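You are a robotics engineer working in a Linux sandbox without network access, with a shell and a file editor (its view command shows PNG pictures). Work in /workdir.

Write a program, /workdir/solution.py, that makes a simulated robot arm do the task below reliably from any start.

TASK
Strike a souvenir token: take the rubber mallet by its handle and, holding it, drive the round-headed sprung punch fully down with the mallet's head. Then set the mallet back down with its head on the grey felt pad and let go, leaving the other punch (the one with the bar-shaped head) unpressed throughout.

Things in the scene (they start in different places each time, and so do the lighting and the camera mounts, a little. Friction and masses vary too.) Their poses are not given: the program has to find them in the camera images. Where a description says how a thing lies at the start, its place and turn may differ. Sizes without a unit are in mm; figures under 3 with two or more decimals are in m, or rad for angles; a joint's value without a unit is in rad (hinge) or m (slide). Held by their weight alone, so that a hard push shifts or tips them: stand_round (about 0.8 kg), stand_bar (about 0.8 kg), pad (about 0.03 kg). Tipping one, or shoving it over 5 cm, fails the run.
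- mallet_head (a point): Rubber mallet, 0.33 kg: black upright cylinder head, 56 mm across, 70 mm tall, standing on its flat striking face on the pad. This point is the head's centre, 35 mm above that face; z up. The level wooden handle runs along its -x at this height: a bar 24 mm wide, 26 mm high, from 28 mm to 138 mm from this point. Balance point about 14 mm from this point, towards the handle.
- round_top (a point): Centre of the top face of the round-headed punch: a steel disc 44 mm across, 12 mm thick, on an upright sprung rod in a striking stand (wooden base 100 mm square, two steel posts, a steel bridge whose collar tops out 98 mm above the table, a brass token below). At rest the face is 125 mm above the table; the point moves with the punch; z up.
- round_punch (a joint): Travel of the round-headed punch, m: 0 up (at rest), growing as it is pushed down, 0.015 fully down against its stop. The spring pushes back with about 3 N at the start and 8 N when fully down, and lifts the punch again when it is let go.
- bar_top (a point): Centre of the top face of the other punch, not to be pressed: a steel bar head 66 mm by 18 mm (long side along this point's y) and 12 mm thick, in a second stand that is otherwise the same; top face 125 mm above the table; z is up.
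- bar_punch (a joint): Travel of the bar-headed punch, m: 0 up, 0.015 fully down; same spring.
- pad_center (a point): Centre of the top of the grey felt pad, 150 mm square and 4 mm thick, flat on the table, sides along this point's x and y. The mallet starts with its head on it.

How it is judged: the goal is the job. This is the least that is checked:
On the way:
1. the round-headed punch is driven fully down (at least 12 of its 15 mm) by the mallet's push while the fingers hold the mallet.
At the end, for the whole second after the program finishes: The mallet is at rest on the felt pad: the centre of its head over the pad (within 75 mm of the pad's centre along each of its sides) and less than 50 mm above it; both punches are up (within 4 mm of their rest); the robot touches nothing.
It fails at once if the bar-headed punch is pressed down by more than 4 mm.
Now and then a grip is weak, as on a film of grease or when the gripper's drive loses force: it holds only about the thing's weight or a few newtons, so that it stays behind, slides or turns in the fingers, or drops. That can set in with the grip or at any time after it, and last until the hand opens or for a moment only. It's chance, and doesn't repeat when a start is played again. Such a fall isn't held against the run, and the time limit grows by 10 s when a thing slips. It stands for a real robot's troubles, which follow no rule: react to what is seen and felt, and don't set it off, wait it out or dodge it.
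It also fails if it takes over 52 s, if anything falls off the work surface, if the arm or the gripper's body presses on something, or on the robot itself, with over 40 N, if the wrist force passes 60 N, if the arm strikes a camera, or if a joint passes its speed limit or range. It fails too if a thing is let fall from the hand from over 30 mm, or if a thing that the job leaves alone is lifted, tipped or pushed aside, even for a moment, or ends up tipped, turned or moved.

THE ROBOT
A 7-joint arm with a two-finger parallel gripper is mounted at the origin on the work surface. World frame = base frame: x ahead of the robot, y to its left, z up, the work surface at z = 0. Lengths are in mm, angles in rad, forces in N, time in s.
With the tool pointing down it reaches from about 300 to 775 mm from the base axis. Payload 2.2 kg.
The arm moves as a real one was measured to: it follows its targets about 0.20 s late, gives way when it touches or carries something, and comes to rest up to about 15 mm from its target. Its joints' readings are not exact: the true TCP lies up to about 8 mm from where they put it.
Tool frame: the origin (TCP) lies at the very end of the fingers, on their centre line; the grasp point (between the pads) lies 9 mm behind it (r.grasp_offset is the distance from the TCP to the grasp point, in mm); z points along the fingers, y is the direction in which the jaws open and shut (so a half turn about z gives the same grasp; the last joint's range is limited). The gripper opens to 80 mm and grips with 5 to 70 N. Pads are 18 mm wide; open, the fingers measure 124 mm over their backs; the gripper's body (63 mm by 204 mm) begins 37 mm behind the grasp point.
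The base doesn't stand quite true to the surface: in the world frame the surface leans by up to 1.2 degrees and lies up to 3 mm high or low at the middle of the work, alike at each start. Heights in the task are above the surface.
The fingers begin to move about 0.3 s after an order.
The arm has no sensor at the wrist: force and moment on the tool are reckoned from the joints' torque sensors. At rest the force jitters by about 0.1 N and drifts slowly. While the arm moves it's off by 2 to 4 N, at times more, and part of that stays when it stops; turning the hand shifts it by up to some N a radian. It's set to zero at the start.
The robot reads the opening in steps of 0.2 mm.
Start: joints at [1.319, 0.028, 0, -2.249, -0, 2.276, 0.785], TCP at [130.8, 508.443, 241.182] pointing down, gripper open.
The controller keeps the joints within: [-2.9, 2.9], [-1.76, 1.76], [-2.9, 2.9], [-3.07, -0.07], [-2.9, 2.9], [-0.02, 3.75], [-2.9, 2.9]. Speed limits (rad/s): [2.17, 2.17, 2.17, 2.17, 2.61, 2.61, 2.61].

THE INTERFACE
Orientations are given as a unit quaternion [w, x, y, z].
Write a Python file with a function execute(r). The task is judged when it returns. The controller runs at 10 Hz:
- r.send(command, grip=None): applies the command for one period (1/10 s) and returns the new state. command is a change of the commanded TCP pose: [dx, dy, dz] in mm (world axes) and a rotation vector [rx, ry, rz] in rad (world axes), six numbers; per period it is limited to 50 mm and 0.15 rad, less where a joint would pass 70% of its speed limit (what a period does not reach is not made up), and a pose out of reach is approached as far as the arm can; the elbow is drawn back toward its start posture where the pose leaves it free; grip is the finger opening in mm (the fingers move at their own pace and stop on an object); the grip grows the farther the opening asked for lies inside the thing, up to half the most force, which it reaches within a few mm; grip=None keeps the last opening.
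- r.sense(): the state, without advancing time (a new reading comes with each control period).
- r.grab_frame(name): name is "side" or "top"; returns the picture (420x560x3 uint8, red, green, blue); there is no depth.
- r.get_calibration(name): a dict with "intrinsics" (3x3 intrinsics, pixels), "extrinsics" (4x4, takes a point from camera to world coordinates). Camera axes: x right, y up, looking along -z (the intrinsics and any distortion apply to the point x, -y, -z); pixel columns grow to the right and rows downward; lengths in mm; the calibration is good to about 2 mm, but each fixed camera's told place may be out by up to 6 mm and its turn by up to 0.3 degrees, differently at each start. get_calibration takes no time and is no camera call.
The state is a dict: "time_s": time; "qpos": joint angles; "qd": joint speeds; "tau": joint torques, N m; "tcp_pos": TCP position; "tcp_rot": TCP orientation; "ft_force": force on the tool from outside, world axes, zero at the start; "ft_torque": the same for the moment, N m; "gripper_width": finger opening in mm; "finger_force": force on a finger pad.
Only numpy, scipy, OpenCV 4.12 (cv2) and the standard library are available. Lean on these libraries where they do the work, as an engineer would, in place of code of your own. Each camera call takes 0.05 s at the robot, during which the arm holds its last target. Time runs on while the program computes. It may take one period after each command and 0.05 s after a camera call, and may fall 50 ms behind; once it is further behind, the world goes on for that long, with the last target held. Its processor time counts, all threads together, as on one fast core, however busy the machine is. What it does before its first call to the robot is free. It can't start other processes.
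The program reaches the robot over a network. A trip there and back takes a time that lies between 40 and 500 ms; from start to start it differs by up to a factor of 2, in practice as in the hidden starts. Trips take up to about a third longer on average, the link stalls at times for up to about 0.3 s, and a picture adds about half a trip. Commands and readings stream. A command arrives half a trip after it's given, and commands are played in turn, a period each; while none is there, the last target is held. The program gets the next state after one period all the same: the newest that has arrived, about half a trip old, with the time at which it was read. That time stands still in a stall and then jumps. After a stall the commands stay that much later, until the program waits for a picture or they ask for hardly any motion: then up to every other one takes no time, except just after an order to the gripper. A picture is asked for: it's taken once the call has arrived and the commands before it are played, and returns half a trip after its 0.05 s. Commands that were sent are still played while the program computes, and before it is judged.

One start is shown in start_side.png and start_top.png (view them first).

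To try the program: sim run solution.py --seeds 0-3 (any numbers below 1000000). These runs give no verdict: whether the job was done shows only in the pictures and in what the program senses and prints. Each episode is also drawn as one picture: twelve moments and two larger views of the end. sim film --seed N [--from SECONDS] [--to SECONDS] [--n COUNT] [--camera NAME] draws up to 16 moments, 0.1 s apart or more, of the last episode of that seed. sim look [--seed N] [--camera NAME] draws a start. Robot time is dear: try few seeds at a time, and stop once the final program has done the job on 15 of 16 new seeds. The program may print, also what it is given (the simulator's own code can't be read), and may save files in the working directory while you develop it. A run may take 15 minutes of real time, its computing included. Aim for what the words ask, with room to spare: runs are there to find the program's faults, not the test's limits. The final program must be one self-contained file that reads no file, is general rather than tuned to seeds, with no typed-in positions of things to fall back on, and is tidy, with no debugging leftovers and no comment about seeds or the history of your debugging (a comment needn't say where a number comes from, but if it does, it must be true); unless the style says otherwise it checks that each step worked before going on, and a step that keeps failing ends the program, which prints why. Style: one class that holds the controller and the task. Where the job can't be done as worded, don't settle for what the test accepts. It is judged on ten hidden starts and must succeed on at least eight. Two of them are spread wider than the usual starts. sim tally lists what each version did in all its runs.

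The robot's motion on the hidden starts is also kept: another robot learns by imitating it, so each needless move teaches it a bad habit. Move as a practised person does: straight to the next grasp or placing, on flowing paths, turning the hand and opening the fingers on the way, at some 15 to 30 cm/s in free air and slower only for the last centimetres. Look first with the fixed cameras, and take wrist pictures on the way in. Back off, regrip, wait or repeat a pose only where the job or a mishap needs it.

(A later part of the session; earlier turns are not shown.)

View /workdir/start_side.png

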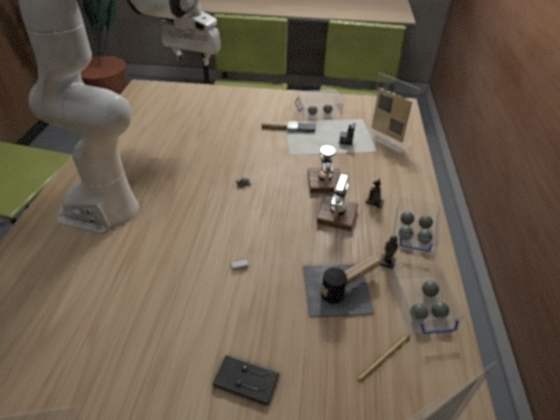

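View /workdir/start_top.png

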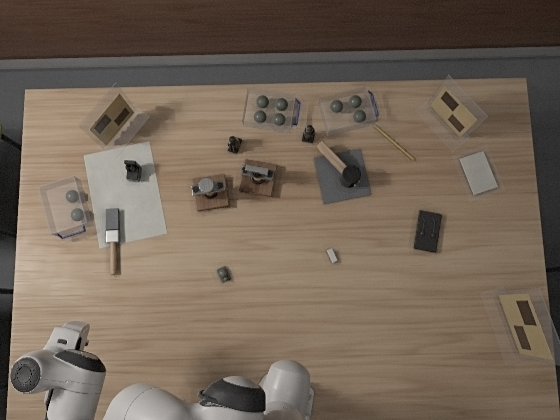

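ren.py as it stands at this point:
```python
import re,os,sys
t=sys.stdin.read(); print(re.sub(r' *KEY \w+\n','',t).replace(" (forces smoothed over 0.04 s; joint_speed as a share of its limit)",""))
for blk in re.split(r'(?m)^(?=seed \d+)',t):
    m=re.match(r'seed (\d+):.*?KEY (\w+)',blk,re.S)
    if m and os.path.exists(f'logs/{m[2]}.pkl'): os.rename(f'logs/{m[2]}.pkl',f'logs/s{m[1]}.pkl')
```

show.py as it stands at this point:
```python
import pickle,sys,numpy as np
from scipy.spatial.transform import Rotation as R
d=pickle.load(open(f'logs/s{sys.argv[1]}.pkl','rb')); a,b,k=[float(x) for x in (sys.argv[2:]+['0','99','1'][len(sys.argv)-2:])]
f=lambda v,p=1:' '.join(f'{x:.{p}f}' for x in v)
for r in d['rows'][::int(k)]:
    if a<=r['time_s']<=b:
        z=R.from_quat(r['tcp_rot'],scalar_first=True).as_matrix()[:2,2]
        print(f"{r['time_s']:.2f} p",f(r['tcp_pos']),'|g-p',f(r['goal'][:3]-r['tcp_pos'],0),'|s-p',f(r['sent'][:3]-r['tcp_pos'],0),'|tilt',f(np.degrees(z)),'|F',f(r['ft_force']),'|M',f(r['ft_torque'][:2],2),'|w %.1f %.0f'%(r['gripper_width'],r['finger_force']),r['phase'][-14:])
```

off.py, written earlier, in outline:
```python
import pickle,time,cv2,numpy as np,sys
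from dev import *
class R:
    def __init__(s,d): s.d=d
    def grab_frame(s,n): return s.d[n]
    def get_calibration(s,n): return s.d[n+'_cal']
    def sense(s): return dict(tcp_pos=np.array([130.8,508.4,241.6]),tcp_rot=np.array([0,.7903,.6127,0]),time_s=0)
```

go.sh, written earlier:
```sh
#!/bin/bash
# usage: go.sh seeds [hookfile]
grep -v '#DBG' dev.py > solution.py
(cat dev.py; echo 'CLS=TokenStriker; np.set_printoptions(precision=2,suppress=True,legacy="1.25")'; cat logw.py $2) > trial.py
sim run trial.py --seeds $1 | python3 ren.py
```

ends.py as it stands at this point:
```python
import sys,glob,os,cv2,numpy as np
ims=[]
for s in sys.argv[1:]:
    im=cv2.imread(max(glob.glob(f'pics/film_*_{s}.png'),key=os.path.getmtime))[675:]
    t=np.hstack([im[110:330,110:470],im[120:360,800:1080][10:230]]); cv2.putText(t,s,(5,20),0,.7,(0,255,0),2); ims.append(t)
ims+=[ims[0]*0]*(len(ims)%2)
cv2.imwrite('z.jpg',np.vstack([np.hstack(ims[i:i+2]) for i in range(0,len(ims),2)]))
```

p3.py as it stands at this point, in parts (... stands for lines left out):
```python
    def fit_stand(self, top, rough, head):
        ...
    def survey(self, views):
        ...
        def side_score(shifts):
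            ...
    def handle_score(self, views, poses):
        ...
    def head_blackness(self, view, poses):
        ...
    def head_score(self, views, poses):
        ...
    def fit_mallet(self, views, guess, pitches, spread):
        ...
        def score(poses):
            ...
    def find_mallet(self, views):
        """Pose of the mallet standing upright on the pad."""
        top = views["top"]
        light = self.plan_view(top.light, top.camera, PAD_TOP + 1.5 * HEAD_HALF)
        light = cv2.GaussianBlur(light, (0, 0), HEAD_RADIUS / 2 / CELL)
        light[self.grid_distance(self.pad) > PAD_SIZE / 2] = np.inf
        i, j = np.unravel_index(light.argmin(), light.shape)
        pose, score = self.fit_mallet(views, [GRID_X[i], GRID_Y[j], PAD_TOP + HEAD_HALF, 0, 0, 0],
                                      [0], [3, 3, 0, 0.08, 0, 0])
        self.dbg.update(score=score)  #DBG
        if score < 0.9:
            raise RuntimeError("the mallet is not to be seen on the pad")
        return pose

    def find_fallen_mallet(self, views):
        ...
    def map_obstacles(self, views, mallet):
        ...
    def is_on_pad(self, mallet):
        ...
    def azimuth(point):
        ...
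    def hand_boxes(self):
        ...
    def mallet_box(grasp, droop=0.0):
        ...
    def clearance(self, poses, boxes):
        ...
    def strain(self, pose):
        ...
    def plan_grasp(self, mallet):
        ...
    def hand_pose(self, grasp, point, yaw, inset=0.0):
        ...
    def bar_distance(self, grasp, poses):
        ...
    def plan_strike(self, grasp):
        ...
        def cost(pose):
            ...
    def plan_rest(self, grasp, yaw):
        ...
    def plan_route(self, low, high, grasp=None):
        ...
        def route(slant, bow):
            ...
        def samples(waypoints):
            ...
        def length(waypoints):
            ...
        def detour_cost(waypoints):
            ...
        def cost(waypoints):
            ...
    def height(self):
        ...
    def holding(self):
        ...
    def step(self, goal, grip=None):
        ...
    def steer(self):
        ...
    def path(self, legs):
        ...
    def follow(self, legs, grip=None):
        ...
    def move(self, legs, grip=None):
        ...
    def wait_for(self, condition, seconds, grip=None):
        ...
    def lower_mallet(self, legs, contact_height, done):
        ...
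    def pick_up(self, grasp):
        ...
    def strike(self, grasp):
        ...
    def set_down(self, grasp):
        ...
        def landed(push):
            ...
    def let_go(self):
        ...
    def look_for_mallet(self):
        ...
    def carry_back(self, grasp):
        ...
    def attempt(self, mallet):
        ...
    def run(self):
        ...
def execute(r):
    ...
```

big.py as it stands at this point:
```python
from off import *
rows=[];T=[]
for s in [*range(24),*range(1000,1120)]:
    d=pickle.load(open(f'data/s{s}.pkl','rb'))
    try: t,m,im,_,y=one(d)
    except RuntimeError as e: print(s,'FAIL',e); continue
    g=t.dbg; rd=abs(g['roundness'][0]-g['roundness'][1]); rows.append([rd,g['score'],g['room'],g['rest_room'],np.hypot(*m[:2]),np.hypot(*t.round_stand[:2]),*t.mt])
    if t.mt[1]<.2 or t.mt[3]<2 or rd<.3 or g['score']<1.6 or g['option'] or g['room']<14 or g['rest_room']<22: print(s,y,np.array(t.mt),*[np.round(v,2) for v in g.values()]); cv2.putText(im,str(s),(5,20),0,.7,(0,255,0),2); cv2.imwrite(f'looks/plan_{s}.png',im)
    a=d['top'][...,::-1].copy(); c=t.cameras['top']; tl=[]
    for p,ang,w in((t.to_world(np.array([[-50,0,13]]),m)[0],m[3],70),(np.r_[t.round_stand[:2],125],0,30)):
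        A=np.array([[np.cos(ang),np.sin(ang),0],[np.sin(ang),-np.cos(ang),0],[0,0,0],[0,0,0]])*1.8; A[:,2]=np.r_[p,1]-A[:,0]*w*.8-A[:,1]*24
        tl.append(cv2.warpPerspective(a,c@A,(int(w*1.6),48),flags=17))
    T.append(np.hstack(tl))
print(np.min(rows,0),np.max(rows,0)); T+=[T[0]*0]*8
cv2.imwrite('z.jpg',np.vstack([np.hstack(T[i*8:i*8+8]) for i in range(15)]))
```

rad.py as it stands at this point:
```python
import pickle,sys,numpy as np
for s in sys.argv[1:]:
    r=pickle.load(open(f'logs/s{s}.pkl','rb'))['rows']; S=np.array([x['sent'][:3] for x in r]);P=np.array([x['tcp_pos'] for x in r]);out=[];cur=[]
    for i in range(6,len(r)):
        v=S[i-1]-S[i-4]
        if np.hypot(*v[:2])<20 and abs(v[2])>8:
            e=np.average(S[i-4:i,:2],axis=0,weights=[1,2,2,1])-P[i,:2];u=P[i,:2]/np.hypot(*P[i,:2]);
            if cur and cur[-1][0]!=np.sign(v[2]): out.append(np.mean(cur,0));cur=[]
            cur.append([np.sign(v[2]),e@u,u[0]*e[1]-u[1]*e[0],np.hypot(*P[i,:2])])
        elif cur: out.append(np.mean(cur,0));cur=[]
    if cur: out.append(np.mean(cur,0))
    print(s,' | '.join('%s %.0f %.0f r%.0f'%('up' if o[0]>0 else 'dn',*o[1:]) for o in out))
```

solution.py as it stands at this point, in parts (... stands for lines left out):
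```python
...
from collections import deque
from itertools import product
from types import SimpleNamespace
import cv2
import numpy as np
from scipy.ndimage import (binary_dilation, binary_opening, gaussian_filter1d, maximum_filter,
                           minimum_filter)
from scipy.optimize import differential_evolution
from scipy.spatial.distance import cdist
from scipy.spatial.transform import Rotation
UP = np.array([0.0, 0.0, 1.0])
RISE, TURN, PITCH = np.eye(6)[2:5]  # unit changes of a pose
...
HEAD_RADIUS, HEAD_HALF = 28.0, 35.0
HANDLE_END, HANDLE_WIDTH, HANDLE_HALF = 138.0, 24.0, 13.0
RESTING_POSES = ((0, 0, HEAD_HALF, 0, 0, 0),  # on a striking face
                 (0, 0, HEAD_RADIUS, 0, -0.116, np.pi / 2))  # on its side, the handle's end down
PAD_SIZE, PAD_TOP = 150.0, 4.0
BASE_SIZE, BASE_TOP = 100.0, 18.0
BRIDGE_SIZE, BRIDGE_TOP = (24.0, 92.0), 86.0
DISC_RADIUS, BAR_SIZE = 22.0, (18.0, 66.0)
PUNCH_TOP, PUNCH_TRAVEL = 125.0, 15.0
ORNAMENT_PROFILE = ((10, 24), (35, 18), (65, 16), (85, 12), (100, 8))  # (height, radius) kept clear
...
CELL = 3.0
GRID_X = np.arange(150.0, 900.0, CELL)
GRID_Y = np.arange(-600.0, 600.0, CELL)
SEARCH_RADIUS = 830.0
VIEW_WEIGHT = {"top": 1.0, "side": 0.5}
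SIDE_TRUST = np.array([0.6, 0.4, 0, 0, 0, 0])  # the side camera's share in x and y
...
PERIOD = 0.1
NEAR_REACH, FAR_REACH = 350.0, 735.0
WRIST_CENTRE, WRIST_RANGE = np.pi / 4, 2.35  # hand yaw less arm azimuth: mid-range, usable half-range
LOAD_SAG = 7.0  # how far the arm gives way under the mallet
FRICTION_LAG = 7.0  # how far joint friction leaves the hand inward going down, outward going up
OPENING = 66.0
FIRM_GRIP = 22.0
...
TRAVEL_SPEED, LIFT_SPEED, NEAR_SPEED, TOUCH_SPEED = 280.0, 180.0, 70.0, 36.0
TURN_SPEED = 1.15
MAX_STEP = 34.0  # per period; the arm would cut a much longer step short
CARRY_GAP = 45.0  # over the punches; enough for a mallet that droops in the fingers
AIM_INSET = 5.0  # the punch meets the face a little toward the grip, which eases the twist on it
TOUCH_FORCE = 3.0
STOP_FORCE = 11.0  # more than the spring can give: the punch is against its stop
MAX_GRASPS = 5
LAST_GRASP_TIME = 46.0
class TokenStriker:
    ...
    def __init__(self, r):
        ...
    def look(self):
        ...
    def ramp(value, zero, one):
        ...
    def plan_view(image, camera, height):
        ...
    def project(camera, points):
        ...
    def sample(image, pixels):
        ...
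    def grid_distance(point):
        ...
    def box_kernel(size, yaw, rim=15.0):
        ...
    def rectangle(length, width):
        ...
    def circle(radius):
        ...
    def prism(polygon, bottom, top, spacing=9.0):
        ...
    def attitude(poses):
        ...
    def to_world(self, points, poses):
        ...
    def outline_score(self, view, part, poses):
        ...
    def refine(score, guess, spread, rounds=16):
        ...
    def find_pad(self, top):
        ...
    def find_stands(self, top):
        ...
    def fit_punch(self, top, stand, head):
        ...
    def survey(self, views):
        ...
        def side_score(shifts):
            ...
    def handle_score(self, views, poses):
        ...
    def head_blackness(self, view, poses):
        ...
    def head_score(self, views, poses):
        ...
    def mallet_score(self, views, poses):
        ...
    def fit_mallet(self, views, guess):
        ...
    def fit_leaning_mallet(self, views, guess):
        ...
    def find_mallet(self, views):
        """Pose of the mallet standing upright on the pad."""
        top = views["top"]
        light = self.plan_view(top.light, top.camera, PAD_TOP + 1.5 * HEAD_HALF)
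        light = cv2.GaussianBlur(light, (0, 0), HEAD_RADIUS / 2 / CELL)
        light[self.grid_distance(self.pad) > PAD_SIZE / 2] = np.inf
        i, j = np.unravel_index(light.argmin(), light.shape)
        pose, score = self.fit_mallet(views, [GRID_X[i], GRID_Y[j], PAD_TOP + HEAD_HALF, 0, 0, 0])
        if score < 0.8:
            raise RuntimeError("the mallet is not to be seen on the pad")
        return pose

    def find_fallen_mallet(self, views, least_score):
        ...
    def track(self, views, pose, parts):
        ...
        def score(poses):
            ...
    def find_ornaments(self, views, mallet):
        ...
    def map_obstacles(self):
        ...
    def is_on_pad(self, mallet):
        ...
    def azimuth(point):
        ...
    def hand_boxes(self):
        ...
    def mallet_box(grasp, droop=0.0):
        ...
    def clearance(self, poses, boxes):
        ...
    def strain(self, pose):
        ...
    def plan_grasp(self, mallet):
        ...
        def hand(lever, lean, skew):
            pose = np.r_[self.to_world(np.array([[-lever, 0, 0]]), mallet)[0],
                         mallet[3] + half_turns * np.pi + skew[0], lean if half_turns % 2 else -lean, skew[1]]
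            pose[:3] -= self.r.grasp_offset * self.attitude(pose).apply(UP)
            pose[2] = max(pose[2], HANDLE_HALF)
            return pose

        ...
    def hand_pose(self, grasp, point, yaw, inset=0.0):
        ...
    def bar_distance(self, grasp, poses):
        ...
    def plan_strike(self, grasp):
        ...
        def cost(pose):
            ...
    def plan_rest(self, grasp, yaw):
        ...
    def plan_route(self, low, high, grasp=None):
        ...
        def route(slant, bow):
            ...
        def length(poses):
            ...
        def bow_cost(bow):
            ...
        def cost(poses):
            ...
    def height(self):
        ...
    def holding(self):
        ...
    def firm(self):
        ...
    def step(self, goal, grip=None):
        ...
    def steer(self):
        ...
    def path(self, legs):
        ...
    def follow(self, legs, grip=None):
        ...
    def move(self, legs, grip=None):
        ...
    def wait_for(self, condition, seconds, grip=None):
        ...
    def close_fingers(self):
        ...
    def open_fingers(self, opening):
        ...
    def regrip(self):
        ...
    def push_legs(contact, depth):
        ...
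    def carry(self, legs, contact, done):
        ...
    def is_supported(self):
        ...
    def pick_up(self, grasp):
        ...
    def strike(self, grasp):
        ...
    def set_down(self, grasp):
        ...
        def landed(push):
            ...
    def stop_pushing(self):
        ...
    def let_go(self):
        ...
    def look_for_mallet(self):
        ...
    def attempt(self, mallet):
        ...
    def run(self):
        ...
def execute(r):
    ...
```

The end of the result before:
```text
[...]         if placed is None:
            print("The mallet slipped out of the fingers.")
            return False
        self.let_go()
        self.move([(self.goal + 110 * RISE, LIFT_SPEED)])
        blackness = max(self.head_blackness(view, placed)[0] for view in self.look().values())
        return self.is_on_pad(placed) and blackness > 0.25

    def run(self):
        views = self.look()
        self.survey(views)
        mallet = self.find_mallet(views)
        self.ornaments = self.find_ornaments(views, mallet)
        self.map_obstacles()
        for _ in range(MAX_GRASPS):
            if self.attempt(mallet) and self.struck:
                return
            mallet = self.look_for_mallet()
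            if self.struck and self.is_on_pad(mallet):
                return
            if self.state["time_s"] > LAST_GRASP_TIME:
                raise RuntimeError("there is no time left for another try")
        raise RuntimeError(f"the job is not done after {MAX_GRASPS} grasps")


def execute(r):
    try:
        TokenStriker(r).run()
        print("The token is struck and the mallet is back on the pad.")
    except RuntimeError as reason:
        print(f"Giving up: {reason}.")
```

```bash
cd /workdir; python3 - <<'E'
s=open('dev.py').read()
s=s.replace('mallet[3] + half_turns * np.pi + skew[0], lean if','mallet[3] + half_turns * np.pi + skew[0],\n                         lean if')
open('dev.py','w').write(s)
E
grep -v '#DBG' dev.py > solution.py; grep -n 'dbg\|self.mt\|seed' solution.py; sim run solution.py --seeds 200-207 | python3 ren.py | grep -v 'drawn\|printed'; sed -i 's/im\[110:330,110:470\],im\[120:360,800:1080\]\[10:230\]/im[80:380,110:470],im[120:420,800:1080]/' ends.py; python3 ends.py $(seq 200 207)
```

View /workdir/z.jpg

```text
seed 200: ran (17.77 s, 0.5 s of it while the program computed)
  peaks: {'wrist_N': 20.09, 'joint_speed': 0.34}
    The round punch is at its stop, under 18 N.
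    The token is struck and the mallet is back on the pad.
seed 201: ran (18.19 s, 0.48 s of it while the program computed)
  peaks: {'wrist_N': 15.19, 'joint_speed': 0.35}
    The round punch is at its stop, under 13 N.
    The token is struck and the mallet is back on the pad.
seed 202: ran (25.84 s, 1.46 s of it while the program computed)
  peaks: {'wrist_N': 14.02, 'joint_speed': 0.42}
    The fingers missed the handle.
    The round punch is at its stop, under 11 N.
    The token is struck and the mallet is back on the pad.
seed 203: ran (16.77 s, 0.47 s of it while the program computed)
  peaks: {'wrist_N': 19.27, 'joint_speed': 0.26}
    The round punch is at its stop, under 12 N.
    The token is struck and the mallet is back on the pad.
seed 204: ran (16.21 s, 0.43 s of it while the program computed)
  peaks: {'wrist_N': 14.29, 'joint_speed': 0.46}
    The round punch is at its stop, under 13 N.
    The token is struck and the mallet is back on the pad.
seed 205: ran (18.32 s, 0.45 s of it while the program computed)
  peaks: {'wrist_N': 13.42, 'joint_speed': 0.35}
    The round punch is at its stop, under 12 N.
    The token is struck and the mallet is back on the pad.
seed 206: ran (15.48 s, 0.45 s of it while the program computed)
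  peaks: {'wrist_N': 13.15, 'joint_speed': 0.26}
    The round punch is at its stop, under 11 N.
    The token is struck and the mallet is back on the pad.
seed 207: ran (14.72 s, 0.47 s of it while the program computed)
  peaks: {'wrist_N': 13.09, 'joint_speed': 0.48}
    The round punch is at its stop, under 11 N.
    The token is struck and the mallet is back on the pad.
8 run
```

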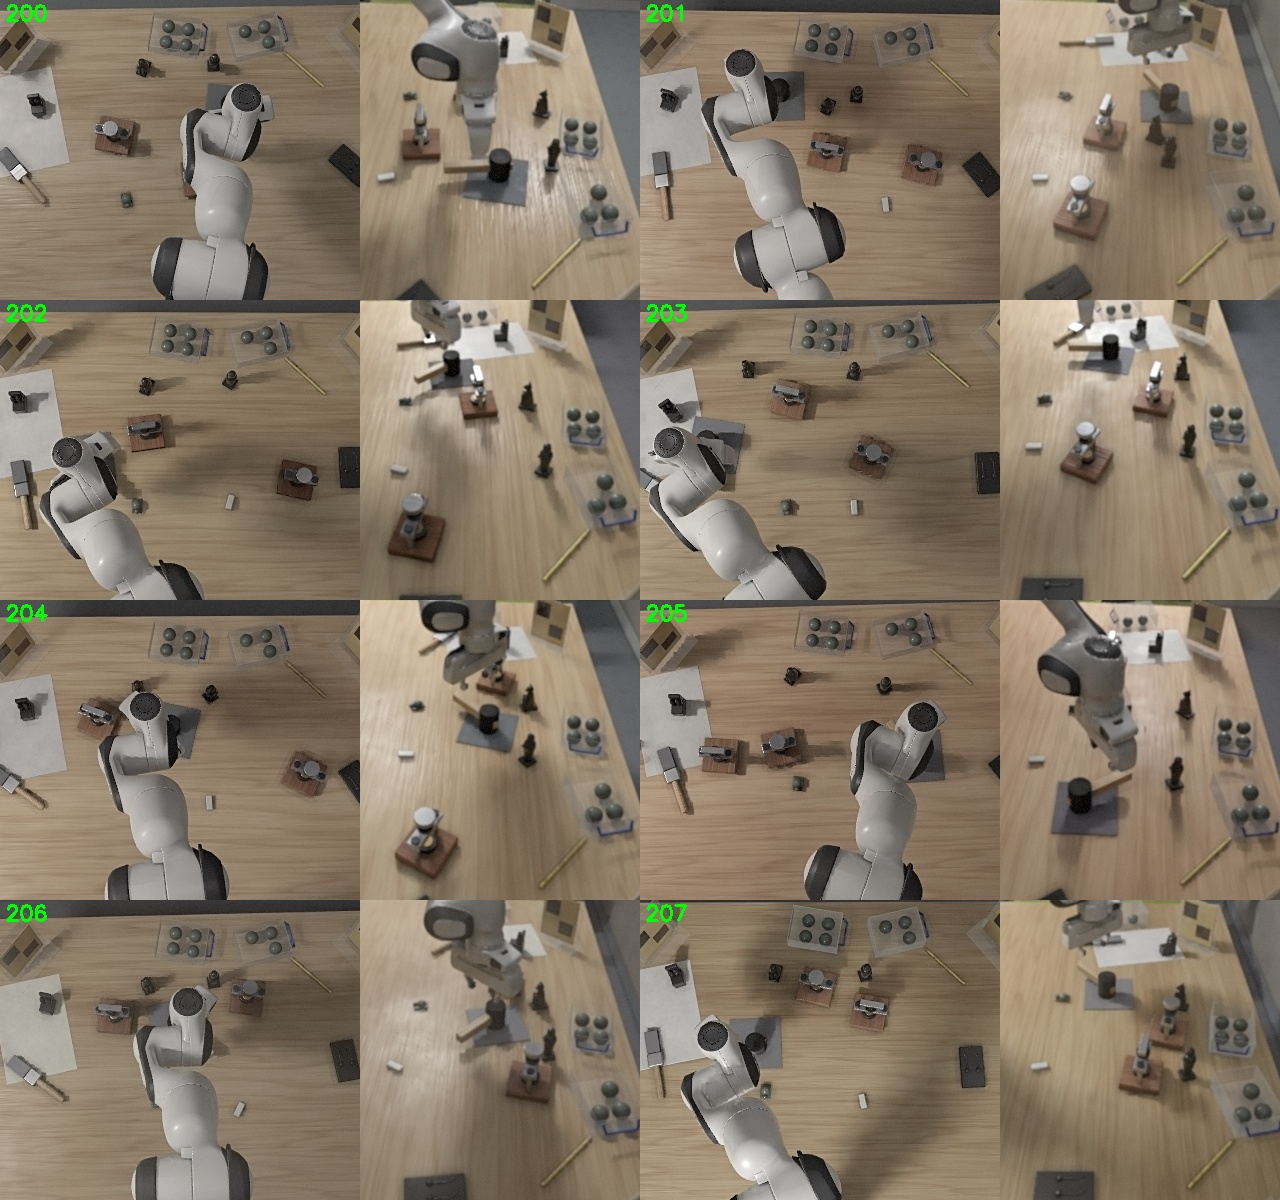

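```bash
cd /workdir; cp $(sim film --seed 202 --from 2.5 --to 6.5 --n 6 --camera side | cut -d' ' -f2) z.png; ./go.sh 202 | grep -v drawn; python3 show.py 202 2.8 5.4
```

View /workdir/z.png

```text
seed 202: ran (25.84 s, 1.38 s of it while the program computed)
  peaks: {'wrist_N': 14.12, 'joint_speed': 0.42}
  printed:
    The fingers missed the handle.
    fits [([427.27, -325.01, 160.0, 1.21, 0.0, 0.0], 0.92), ([485.68, 263.65, 39.0, 0.71, 0.0, 0.0], 2.08), ([487.42, 239.32, 32.0, 0.08, -0.12, 1.57], 1.56), ([485.66, 262.4, 43.1, 0.71, 0.0, -0.02], 2.12)]
    track [ 0.28 -0.2   0.   -0.    0.    0.  ] 0.45945020403180803 [0.46]
    track [-0.79 -0.46  0.    0.01  0.    0.  ] 0.5127171895548722 [0.51]
    track [ 1.04 -0.93  0.    0.02  0.    0.  ] 0.5090539568946475 [0.5]
    grasp [-1.8 -0.5 -2.9] 24.381999999999998 34 1.0
    press -2.9 18.8 11.1 [-2.2  1.3]
    The round punch is at its stop, under 11 N.
    rest [ 1.4 -0.8  2.2]
    black 0.79 [ 0.17 12.47] [ 0.3  -0.23] 1.56 21.8 21.8 0 32.77
    DONE
1 run

2.80 p 441.5 230.6 122.1 |g-p 30 -20 -19 |s-p 36 -17 -19 |tilt 0.1 -0.4 |F -3.0 0.8 -1.0 |M -0.11 0.03 |w 66.0 0 pick_up/follow
2.90 p 460.6 212.9 114.8 |g-p 26 -16 -21 |s-p 32 -13 -21 |tilt 0.1 -0.6 |F -2.6 -1.3 -1.1 |M -0.15 -0.01 |w 66.0 0 pick_up/follow
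3.00 p 477.3 197.6 106.7 |g-p 20 -9 -22 |s-p 26 -6 -22 |tilt 0.1 -0.7 |F -1.6 0.0 -0.2 |M -0.10 -0.07 |w 66.0 0 pick_up/follow
3.10 p 490.2 186.0 97.5 |g-p 12 -3 -22 |s-p 19 0 -22 |tilt 0.1 -0.8 |F -1.4 -1.2 -1.0 |M -0.19 -0.06 |w 66.0 0 pick_up/follow
3.20 p 498.4 179.2 87.5 |g-p 6 2 -21 |s-p 12 5 -21 |tilt -0.0 -0.9 |F -1.9 -0.6 0.1 |M -0.09 -0.09 |w 66.0 0 pick_up/follow
3.30 p 502.5 176.9 77.2 |g-p 2 4 -19 |s-p 9 7 -19 |tilt -0.1 -0.9 |F -1.4 -0.4 -0.2 |M -0.06 -0.07 |w 66.0 0 pick_up/follow
3.40 p 503.7 177.5 67.4 |g-p 1 4 -17 |s-p 7 7 -17 |tilt -0.2 -1.0 |F -1.8 -0.1 -0.6 |M -0.09 -0.03 |w 66.0 0 pick_up/follow
3.50 p 503.7 179.1 58.7 |g-p 1 2 -15 |s-p 7 5 -15 |tilt -0.2 -1.0 |F -1.6 0.5 -0.7 |M -0.05 -0.01 |w 66.0 0 pick_up/follow
3.60 p 503.5 180.3 51.3 |g-p 1 1 -13 |s-p 8 5 -13 |tilt -0.3 -1.1 |F -1.2 0.2 0.6 |M 0.05 -0.04 |w 66.0 0 pick_up/follow
3.70 p 503.6 181.2 45.0 |g-p 1 0 -11 |s-p 8 4 -11 |tilt -0.3 -1.0 |F -1.7 0.2 0.1 |M 0.03 -0.04 |w 66.0 0 pick_up/follow
3.80 p 503.9 181.8 39.9 |g-p 1 -0 -8 |s-p 8 4 -8 |tilt -0.3 -1.0 |F -1.9 -0.2 -0.8 |M -0.05 -0.03 |w 66.0 0 pick_up/follow
3.90 p 504.4 182.0 36.2 |g-p 0 -1 -6 |s-p 7 3 -6 |tilt -0.4 -0.9 |F -2.1 -0.3 -0.8 |M -0.06 -0.02 |w 66.0 0 ngers/wait_for
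4.00 p 505.0 182.0 34.0 |g-p -0 -1 -4 |s-p 7 3 -4 |tilt -0.4 -0.9 |F -2.2 0.3 -0.0 |M -0.01 -0.04 |w 66.0 0 ngers/wait_for
4.10 p 505.5 182.1 33.1 |g-p -1 -1 -3 |s-p 6 3 -3 |tilt -0.4 -0.8 |F -2.2 0.1 0.3 |M 0.01 -0.04 |w 66.0 0 ngers/wait_for
4.20 p 505.9 182.3 33.0 |g-p -1 -1 -3 |s-p 6 3 -3 |tilt -0.4 -0.6 |F -2.5 0.0 0.6 |M 0.02 -0.05 |w 64.3 0 ngers/wait_for
4.30 p 506.1 182.6 33.1 |g-p -1 -1 -3 |s-p 6 3 -3 |tilt -0.5 -0.5 |F -2.2 0.3 0.7 |M 0.03 -0.05 |w 55.9 0 ngers/wait_for
4.40 p 506.2 182.9 33.1 |g-p -1 -2 -3 |s-p 6 2 -3 |tilt -0.5 -0.4 |F -2.1 0.4 1.2 |M 0.07 -0.07 |w 46.1 0 ngers/wait_for
4.50 p 506.1 183.1 33.0 |g-p -1 -2 -3 |s-p 6 2 -3 |tilt -0.5 -0.3 |F -2.3 0.7 1.3 |M 0.08 -0.06 |w 36.2 0 ngers/wait_for
4.60 p 506.1 183.3 32.9 |g-p -1 -2 -3 |s-p 6 2 -3 |tilt -0.5 -0.2 |F -2.2 0.4 1.1 |M 0.06 -0.07 |w 26.2 0 ngers/wait_for
4.70 p 506.0 183.4 32.8 |g-p -1 -2 -3 |s-p 6 2 -3 |tilt -0.6 -0.1 |F -2.2 0.3 0.9 |M 0.05 -0.05 |w 16.2 0 ngers/wait_for
4.80 p 506.0 183.6 32.8 |g-p -1 -2 -3 |s-p 6 2 -3 |tilt -0.6 -0.0 |F -2.2 0.5 0.9 |M 0.03 -0.06 |w 6.2 0 ngers/wait_for
4.90 p 506.0 183.7 32.7 |g-p -1 -2 0 |s-p 6 1 -2 |tilt -0.6 0.0 |F -2.2 0.6 0.7 |M 0.01 -0.05 |w 0.8 0 ngers/wait_for
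5.00 p 506.0 183.8 32.7 |g-p -1 -3 0 |s-p 6 1 0 |tilt -0.6 0.1 |F -2.0 0.6 0.6 |M 0.01 -0.05 |w 0.5 0 ngers/wait_for
5.10 p 506.4 183.9 32.9 |g-p -2 -3 -0 |s-p 6 1 -0 |tilt -0.6 0.1 |F -2.2 0.3 0.0 |M -0.04 -0.04 |w 0.5 0 ngers/wait_for
5.20 p 506.8 183.9 33.0 |g-p -2 -3 -0 |s-p 5 1 -0 |tilt -0.6 0.1 |F -2.3 0.5 0.1 |M -0.04 -0.05 |w 2.0 0 ngers/wait_for
5.30 p 507.0 183.9 33.1 |g-p -2 -3 -0 |s-p 5 1 -0 |tilt -0.6 0.2 |F -2.4 0.3 0.3 |M -0.03 -0.04 |w 10.5 0 ngers/wait_for
5.40 p 507.0 183.8 33.0 |g-p -2 -2 -0 |s-p 5 1 -0 |tilt -0.6 0.2 |F -2.3 0.5 0.2 |M -0.03 -0.05 |w 20.4 0 ngers/wait_for
```

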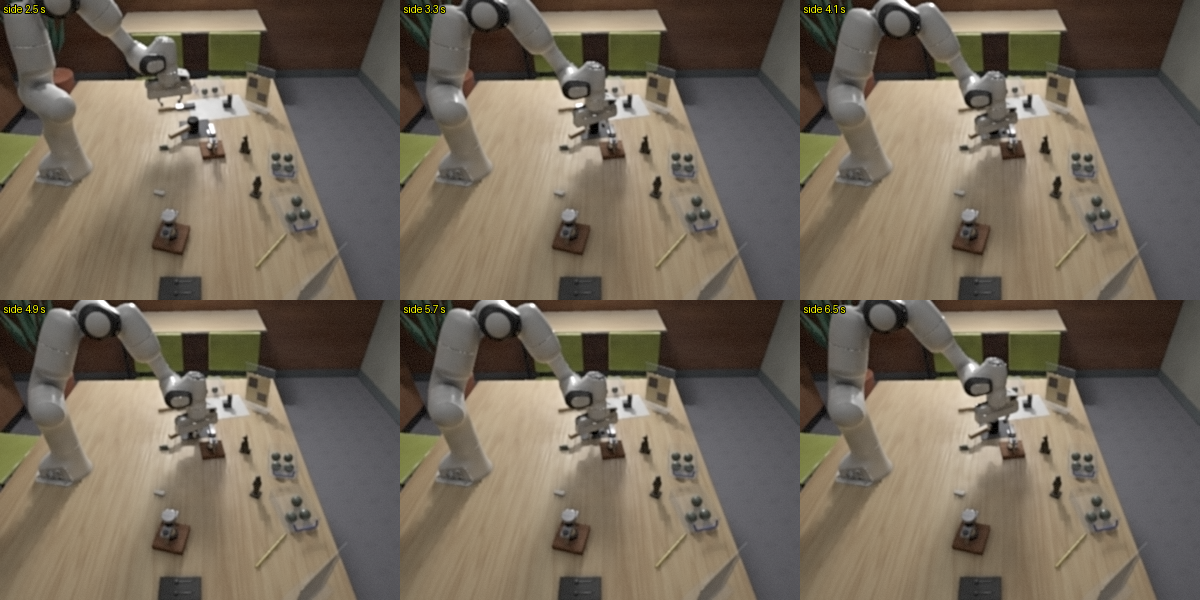

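```bash
cd /workdir; python3 - <<'E'
s=open('dev.py').read()
i=s.index('        top = views["top"]\n        light = self.plan_view(top.light'); j=s.index('        self.dbg.update(score=score)')
s=s[:i]+'''        steps = np.arange(-66.0, 67.0, 6.0)
        places = self.to_world(np.array([[x, y, PAD_TOP + HEAD_HALF] for x in steps for y in steps]), self.pad)
        guesses = np.c_[places, np.zeros_like(places)]
        pose, score = self.fit_mallet(views, guesses[self.head_score(views, guesses).argmax()])
'''+s[j:]
open('dev.py','w').write(s)
E
cp solution.py old.py; grep -v '#DBG' dev.py > solution.py
python3 - <<'E'
from off import *
import old
L=pickle.load(open('logs/s202.pkl','rb')); D={202:{**{n+'_cal':c for n,c in L['cal'].items()},**{n:f for n,_,f in L['frames'][:2]}}}
for s in [*range(24),*range(1000,1120)]: D[s]=pickle.load(open(f'data/s{s}.pkl','rb'))
for s,d in D.items():
    t=TokenStriker(R(d)); v=t.look(); t.survey(v); a=t.find_mallet(v); b=old.TokenStriker.find_mallet(t,v)
    if np.linalg.norm((a-b)[:2])>3 or abs(np.sin((a[3]-b[3])/2))>.03 or t.dbg['score']<1.6: print(s,a,b,t.mallet_score(v,a),t.mallet_score(v,b))
E
sim run solution.py --seeds 300-307 | python3 ren.py | grep -v 'drawn\|printed';python3 ends.py $(seq 300 307)
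```

View /workdir/z.jpg

```text
202 [485.76 264.03  39.     0.71   0.     0.  ] [486.14 229.87  39.     1.94   0.     0.  ] [2.08] [1.56]
1 [639.15 278.96  39.     1.42   0.     0.  ] [635.99 278.67  39.     1.44   0.     0.  ] [2.23] [2.17]
1007 [ 431.5 -199.2   39.     1.7    0.     0. ] [ 431.62 -199.48   39.      1.7     0.      0.  ] [1.56] [1.56]
1024 [596.34 217.1   39.     5.86   0.     0.  ] [596.95 218.06  39.     5.94   0.     0.  ] [1.8] [1.8]
1031 [ 420.5  -225.1    39.      3.33    0.      0.  ] [ 420.4  -224.9    39.      3.32    0.      0.  ] [1.24] [1.25]
1081 [653.91  88.44  39.     6.13   0.     0.  ] [654.    88.34  39.     6.13   0.     0.  ] [1.5] [1.5]
1083 [410.05 348.16  39.     2.98   0.     0.  ] [409.23 344.94  39.     3.     0.     0.  ] [2.26] [2.21]
seed 300: ran (16.01 s, 0.53 s of it while the program computed)
  peaks: {'wrist_N': 13.25, 'joint_speed': 0.38}
    The round punch is at its stop, under 13 N.
    The token is struck and the mallet is back on the pad.
seed 301: ran (16.61 s, 0.54 s of it while the program computed)
  peaks: {'wrist_N': 13.87, 'joint_speed': 0.44}
    The grip is weak: taking a fresh hold.
    The round punch is at its stop, under 11 N.
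    The token is struck and the mallet is back on the pad.
seed 302: ran (17.77 s, 0.52 s of it while the program computed)
  peaks: {'wrist_N': 18.93, 'joint_speed': 0.33}
    The round punch is at its stop, under 12 N.
    The token is struck and the mallet is back on the pad.
seed 303: ran (15.03 s, 0.53 s of it while the program computed)
  peaks: {'wrist_N': 13.04, 'joint_speed': 0.33}
    The round punch is at its stop, under 11 N.
    The token is struck and the mallet is back on the pad.
seed 304: ran (18.23 s, 0.51 s of it while the program computed)
  peaks: {'wrist_N': 17.12, 'joint_speed': 0.32}
    The round punch is at its stop, under 12 N.
    The token is struck and the mallet is back on the pad.
seed 305: ran (18.52 s, 0.52 s of it while the program computed)
  peaks: {'wrist_N': 18.47, 'joint_speed': 0.32}
    The round punch is at its stop, under 15 N.
    The token is struck and the mallet is back on the pad.
seed 306: ran (15.99 s, 0.47 s of it while the program computed)
  peaks: {'wrist_N': 16.04, 'joint_speed': 0.31}
    The round punch is at its stop, under 13 N.
    The token is struck and the mallet is back on the pad.
seed 307: ran (15.81 s, 0.51 s of it while the program computed)
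  peaks: {'wrist_N': 16.23, 'joint_speed': 0.34}
    The round punch is at its stop, under 16 N.
    The token is struck and the mallet is back on the pad.
8 run
```

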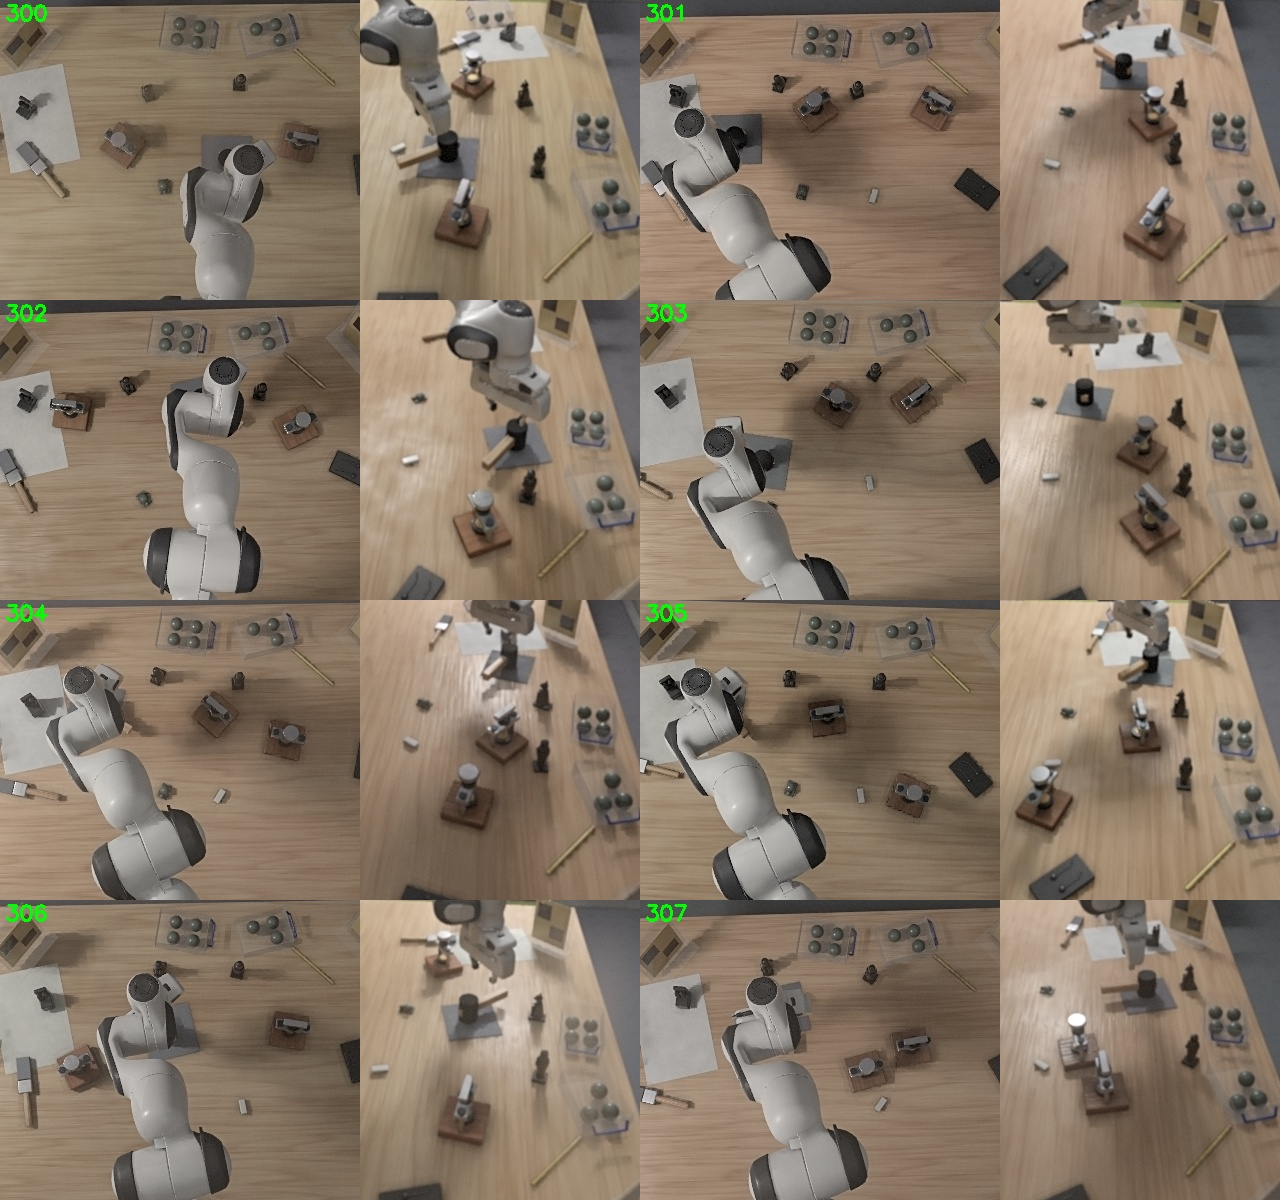

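```bash
cd /workdir; sim run solution.py --seeds 308-315 | python3 ren.py | grep -v 'drawn\|printed';python3 ends.py $(seq 308 315); cp $(sim film --seed 304 --from 9.4 --to 11.9 --n 6 --camera side | cut -d' ' -f2) z.png; sim tally | tail -8; grep -c 'DBG\|dbg\|seed' solution.py
```

View /workdir/z.jpg

View /workdir/z.png

```text
seed 308: ran (18.18 s, 0.52 s of it while the program computed)
  peaks: {'wrist_N': 20.54, 'joint_speed': 0.34}
    The round punch is at its stop, under 13 N.
    The token is struck and the mallet is back on the pad.
seed 309: ran (16.96 s, 0.53 s of it while the program computed)
  peaks: {'wrist_N': 15.37, 'joint_speed': 0.3}
    The round punch is at its stop, under 14 N.
    The token is struck and the mallet is back on the pad.
seed 310: ran (18.78 s, 0.53 s of it while the program computed)
  peaks: {'wrist_N': 15.99, 'joint_speed': 0.51}
    The round punch is at its stop, under 15 N.
    The token is struck and the mallet is back on the pad.
seed 311: ran (17.15 s, 0.53 s of it while the program computed)
  peaks: {'wrist_N': 15.72, 'joint_speed': 0.32}
    The round punch is at its stop, under 13 N.
    The token is struck and the mallet is back on the pad.
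seed 312: ran (17.82 s, 0.51 s of it while the program computed)
  peaks: {'wrist_N': 17.03, 'joint_speed': 0.49}
    The round punch is at its stop, under 14 N.
    The token is struck and the mallet is back on the pad.
seed 313: ran (15.01 s, 0.5 s of it while the program computed)
  peaks: {'wrist_N': 13.98, 'joint_speed': 0.49}
    The round punch is at its stop, under 14 N.
    The token is struck and the mallet is back on the pad.
seed 314: ran (15.89 s, 0.53 s of it while the program computed)
  peaks: {'wrist_N': 17.09, 'joint_speed': 0.29}
    The round punch is at its stop, under 15 N.
    The token is struck and the mallet is back on the pad.
seed 315: ran (18.52 s, 0.53 s of it while the program computed)
  peaks: {'wrist_N': 17.8, 'joint_speed': 0.35}
    The round punch is at its stop, under 13 N.
    The token is struck and the mallet is back on the pad.
8 run

version 4, trial.py: 4 runs, on seeds 1-4; peak wrist force 18 N, highest fall 0 mm, largest shift of a thing to be left alone 0 mm
version 5, trial.py: 6 runs, on seeds 5-10; peak wrist force 16 N, highest fall 0 mm, largest shift of a thing to be left alone 0 mm
version 6, trial.py: 6 runs, on seeds 11-16; peak wrist force 16 N, highest fall 146 mm, largest shift of a thing to be left alone 21 mm
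version 7, trial.py: 3 runs, on seeds 1003,1006,1031; peak wrist force 14 N, highest fall 0 mm, largest shift of a thing to be left alone 0 mm
version 8, trial.py: 7 runs, on seeds 17-23; peak wrist force 20 N, highest fall 118 mm, largest shift of a thing to be left alone 0 mm
version 9, solution.py: 8 runs, on seeds 200-207; peak wrist force 20 N, highest fall 0 mm, largest shift of a thing to be left alone 0 mm
version 10, trial.py: 1 runs, on seeds 202; peak wrist force 14 N, highest fall 0 mm, largest shift of a thing to be left alone 0 mm
version 11, solution.py as it stands: 16 runs, on seeds 300-315; peak wrist force 20 N, highest fall 0 mm, largest shift of a thing to be left alone 0 mm
0
```

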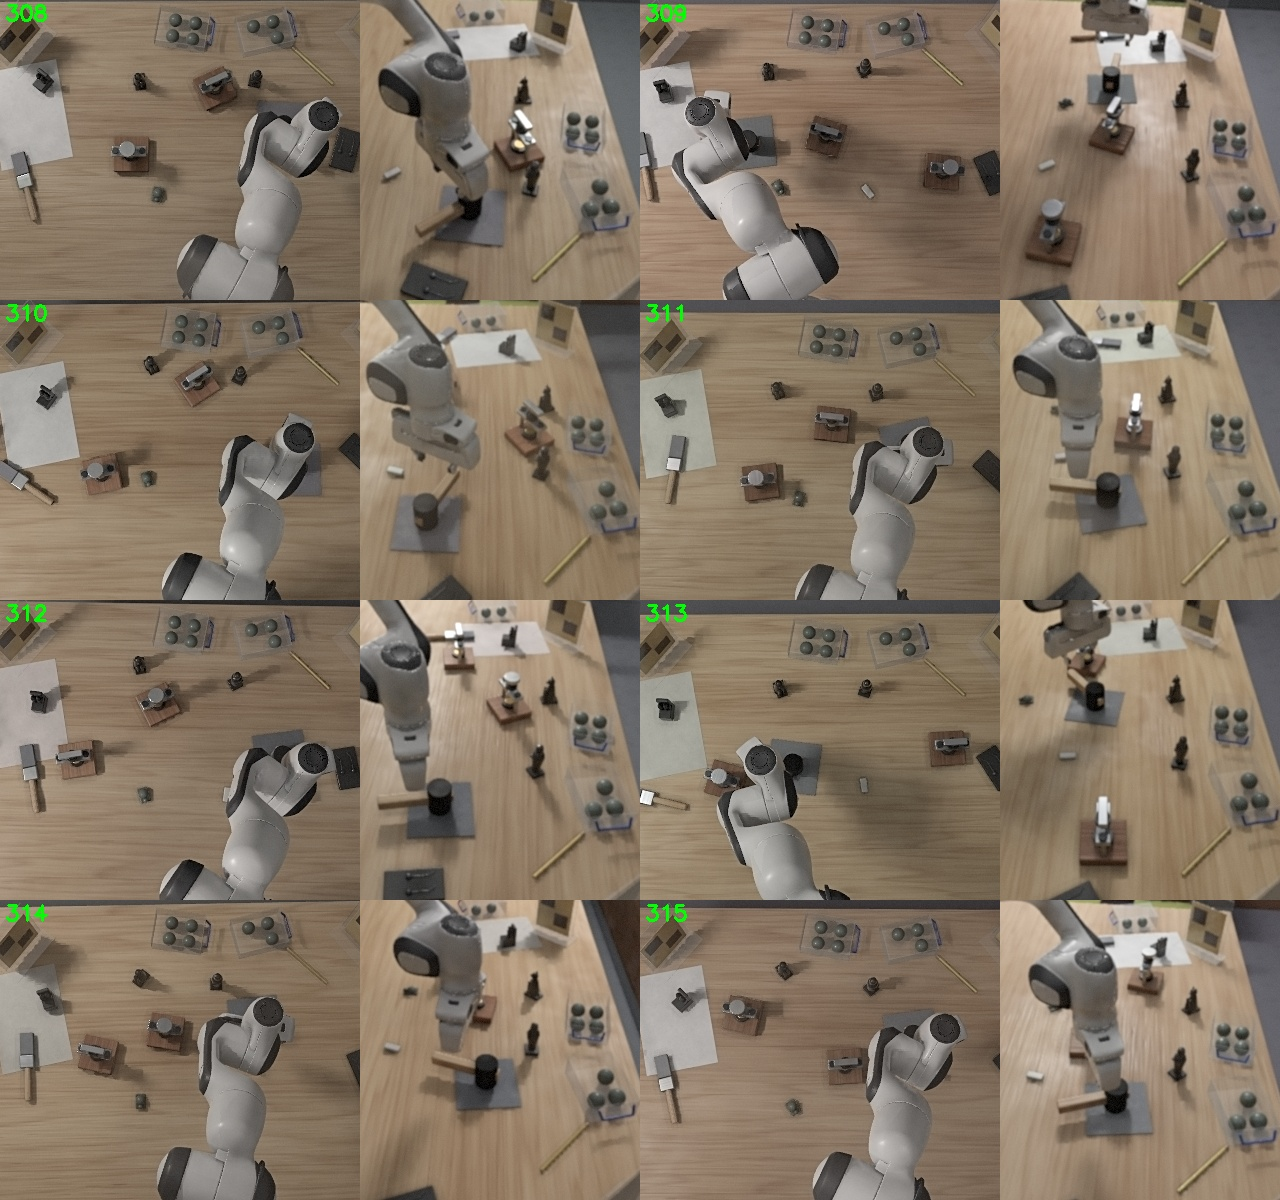

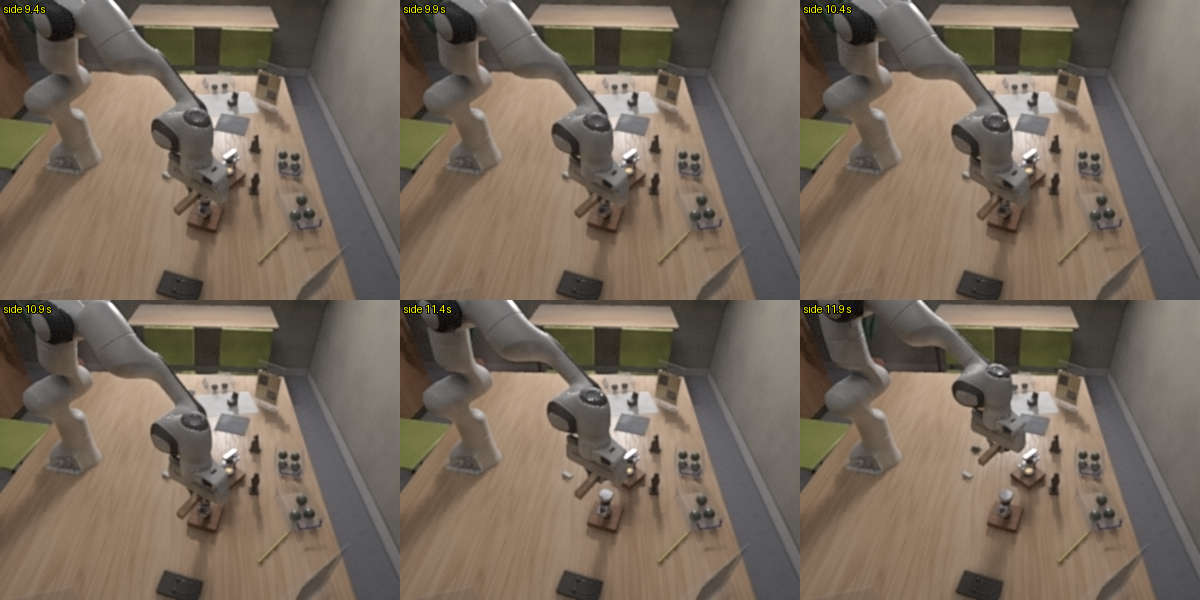

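```bash
cd /workdir; python3 - <<'E'
import pickle,cv2,numpy as np
rows=[]
for s in(12,15):
    fr=[(t,f) for n,t,f in pickle.load(open(f'logs/s{s}.pkl','rb'))['frames'] if n=='top']; row=[]
    for t,f in(fr[0],fr[-2],fr[-1]):
        im=cv2.resize(f[130:310,100:340,::-1],None,fx=2,fy=2); cv2.putText(im,f'{s} t={t:.1f}',(5,20),0,.6,(0,255,0),2); row.append(im)
    rows.append(np.hstack(row))
cv2.imwrite('z.jpg',np.vstack(rows))
E
sim tally | head -4
```

View /workdir/z.jpg

```text
version 1, capture.py: 2 runs, on seeds 0-1; peak wrist force 0 N, highest fall 0 mm, largest shift of a thing to be left alone 0 mm
version 2, capture.py: 22 runs, on seeds 2-23; peak wrist force 0 N, highest fall 0 mm, largest shift of a thing to be left alone 0 mm
version 3, exp.py: 1 runs, on seeds 0; peak wrist force 14 N, highest fall 0 mm, largest shift of a thing to be left alone 0 mm
version 4, trial.py: 4 runs, on seeds 1-4; peak wrist force 18 N, highest fall 0 mm, largest shift of a thing to be left alone 0 mm
```

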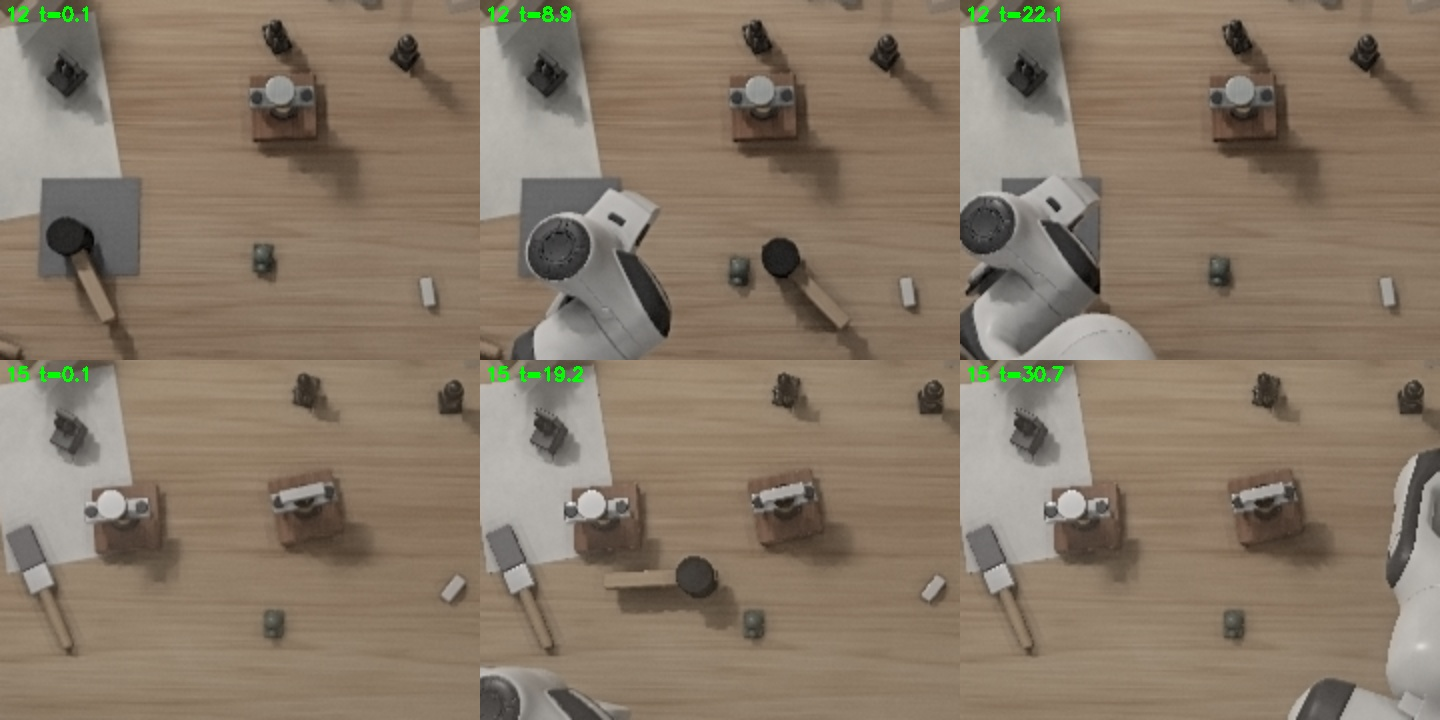

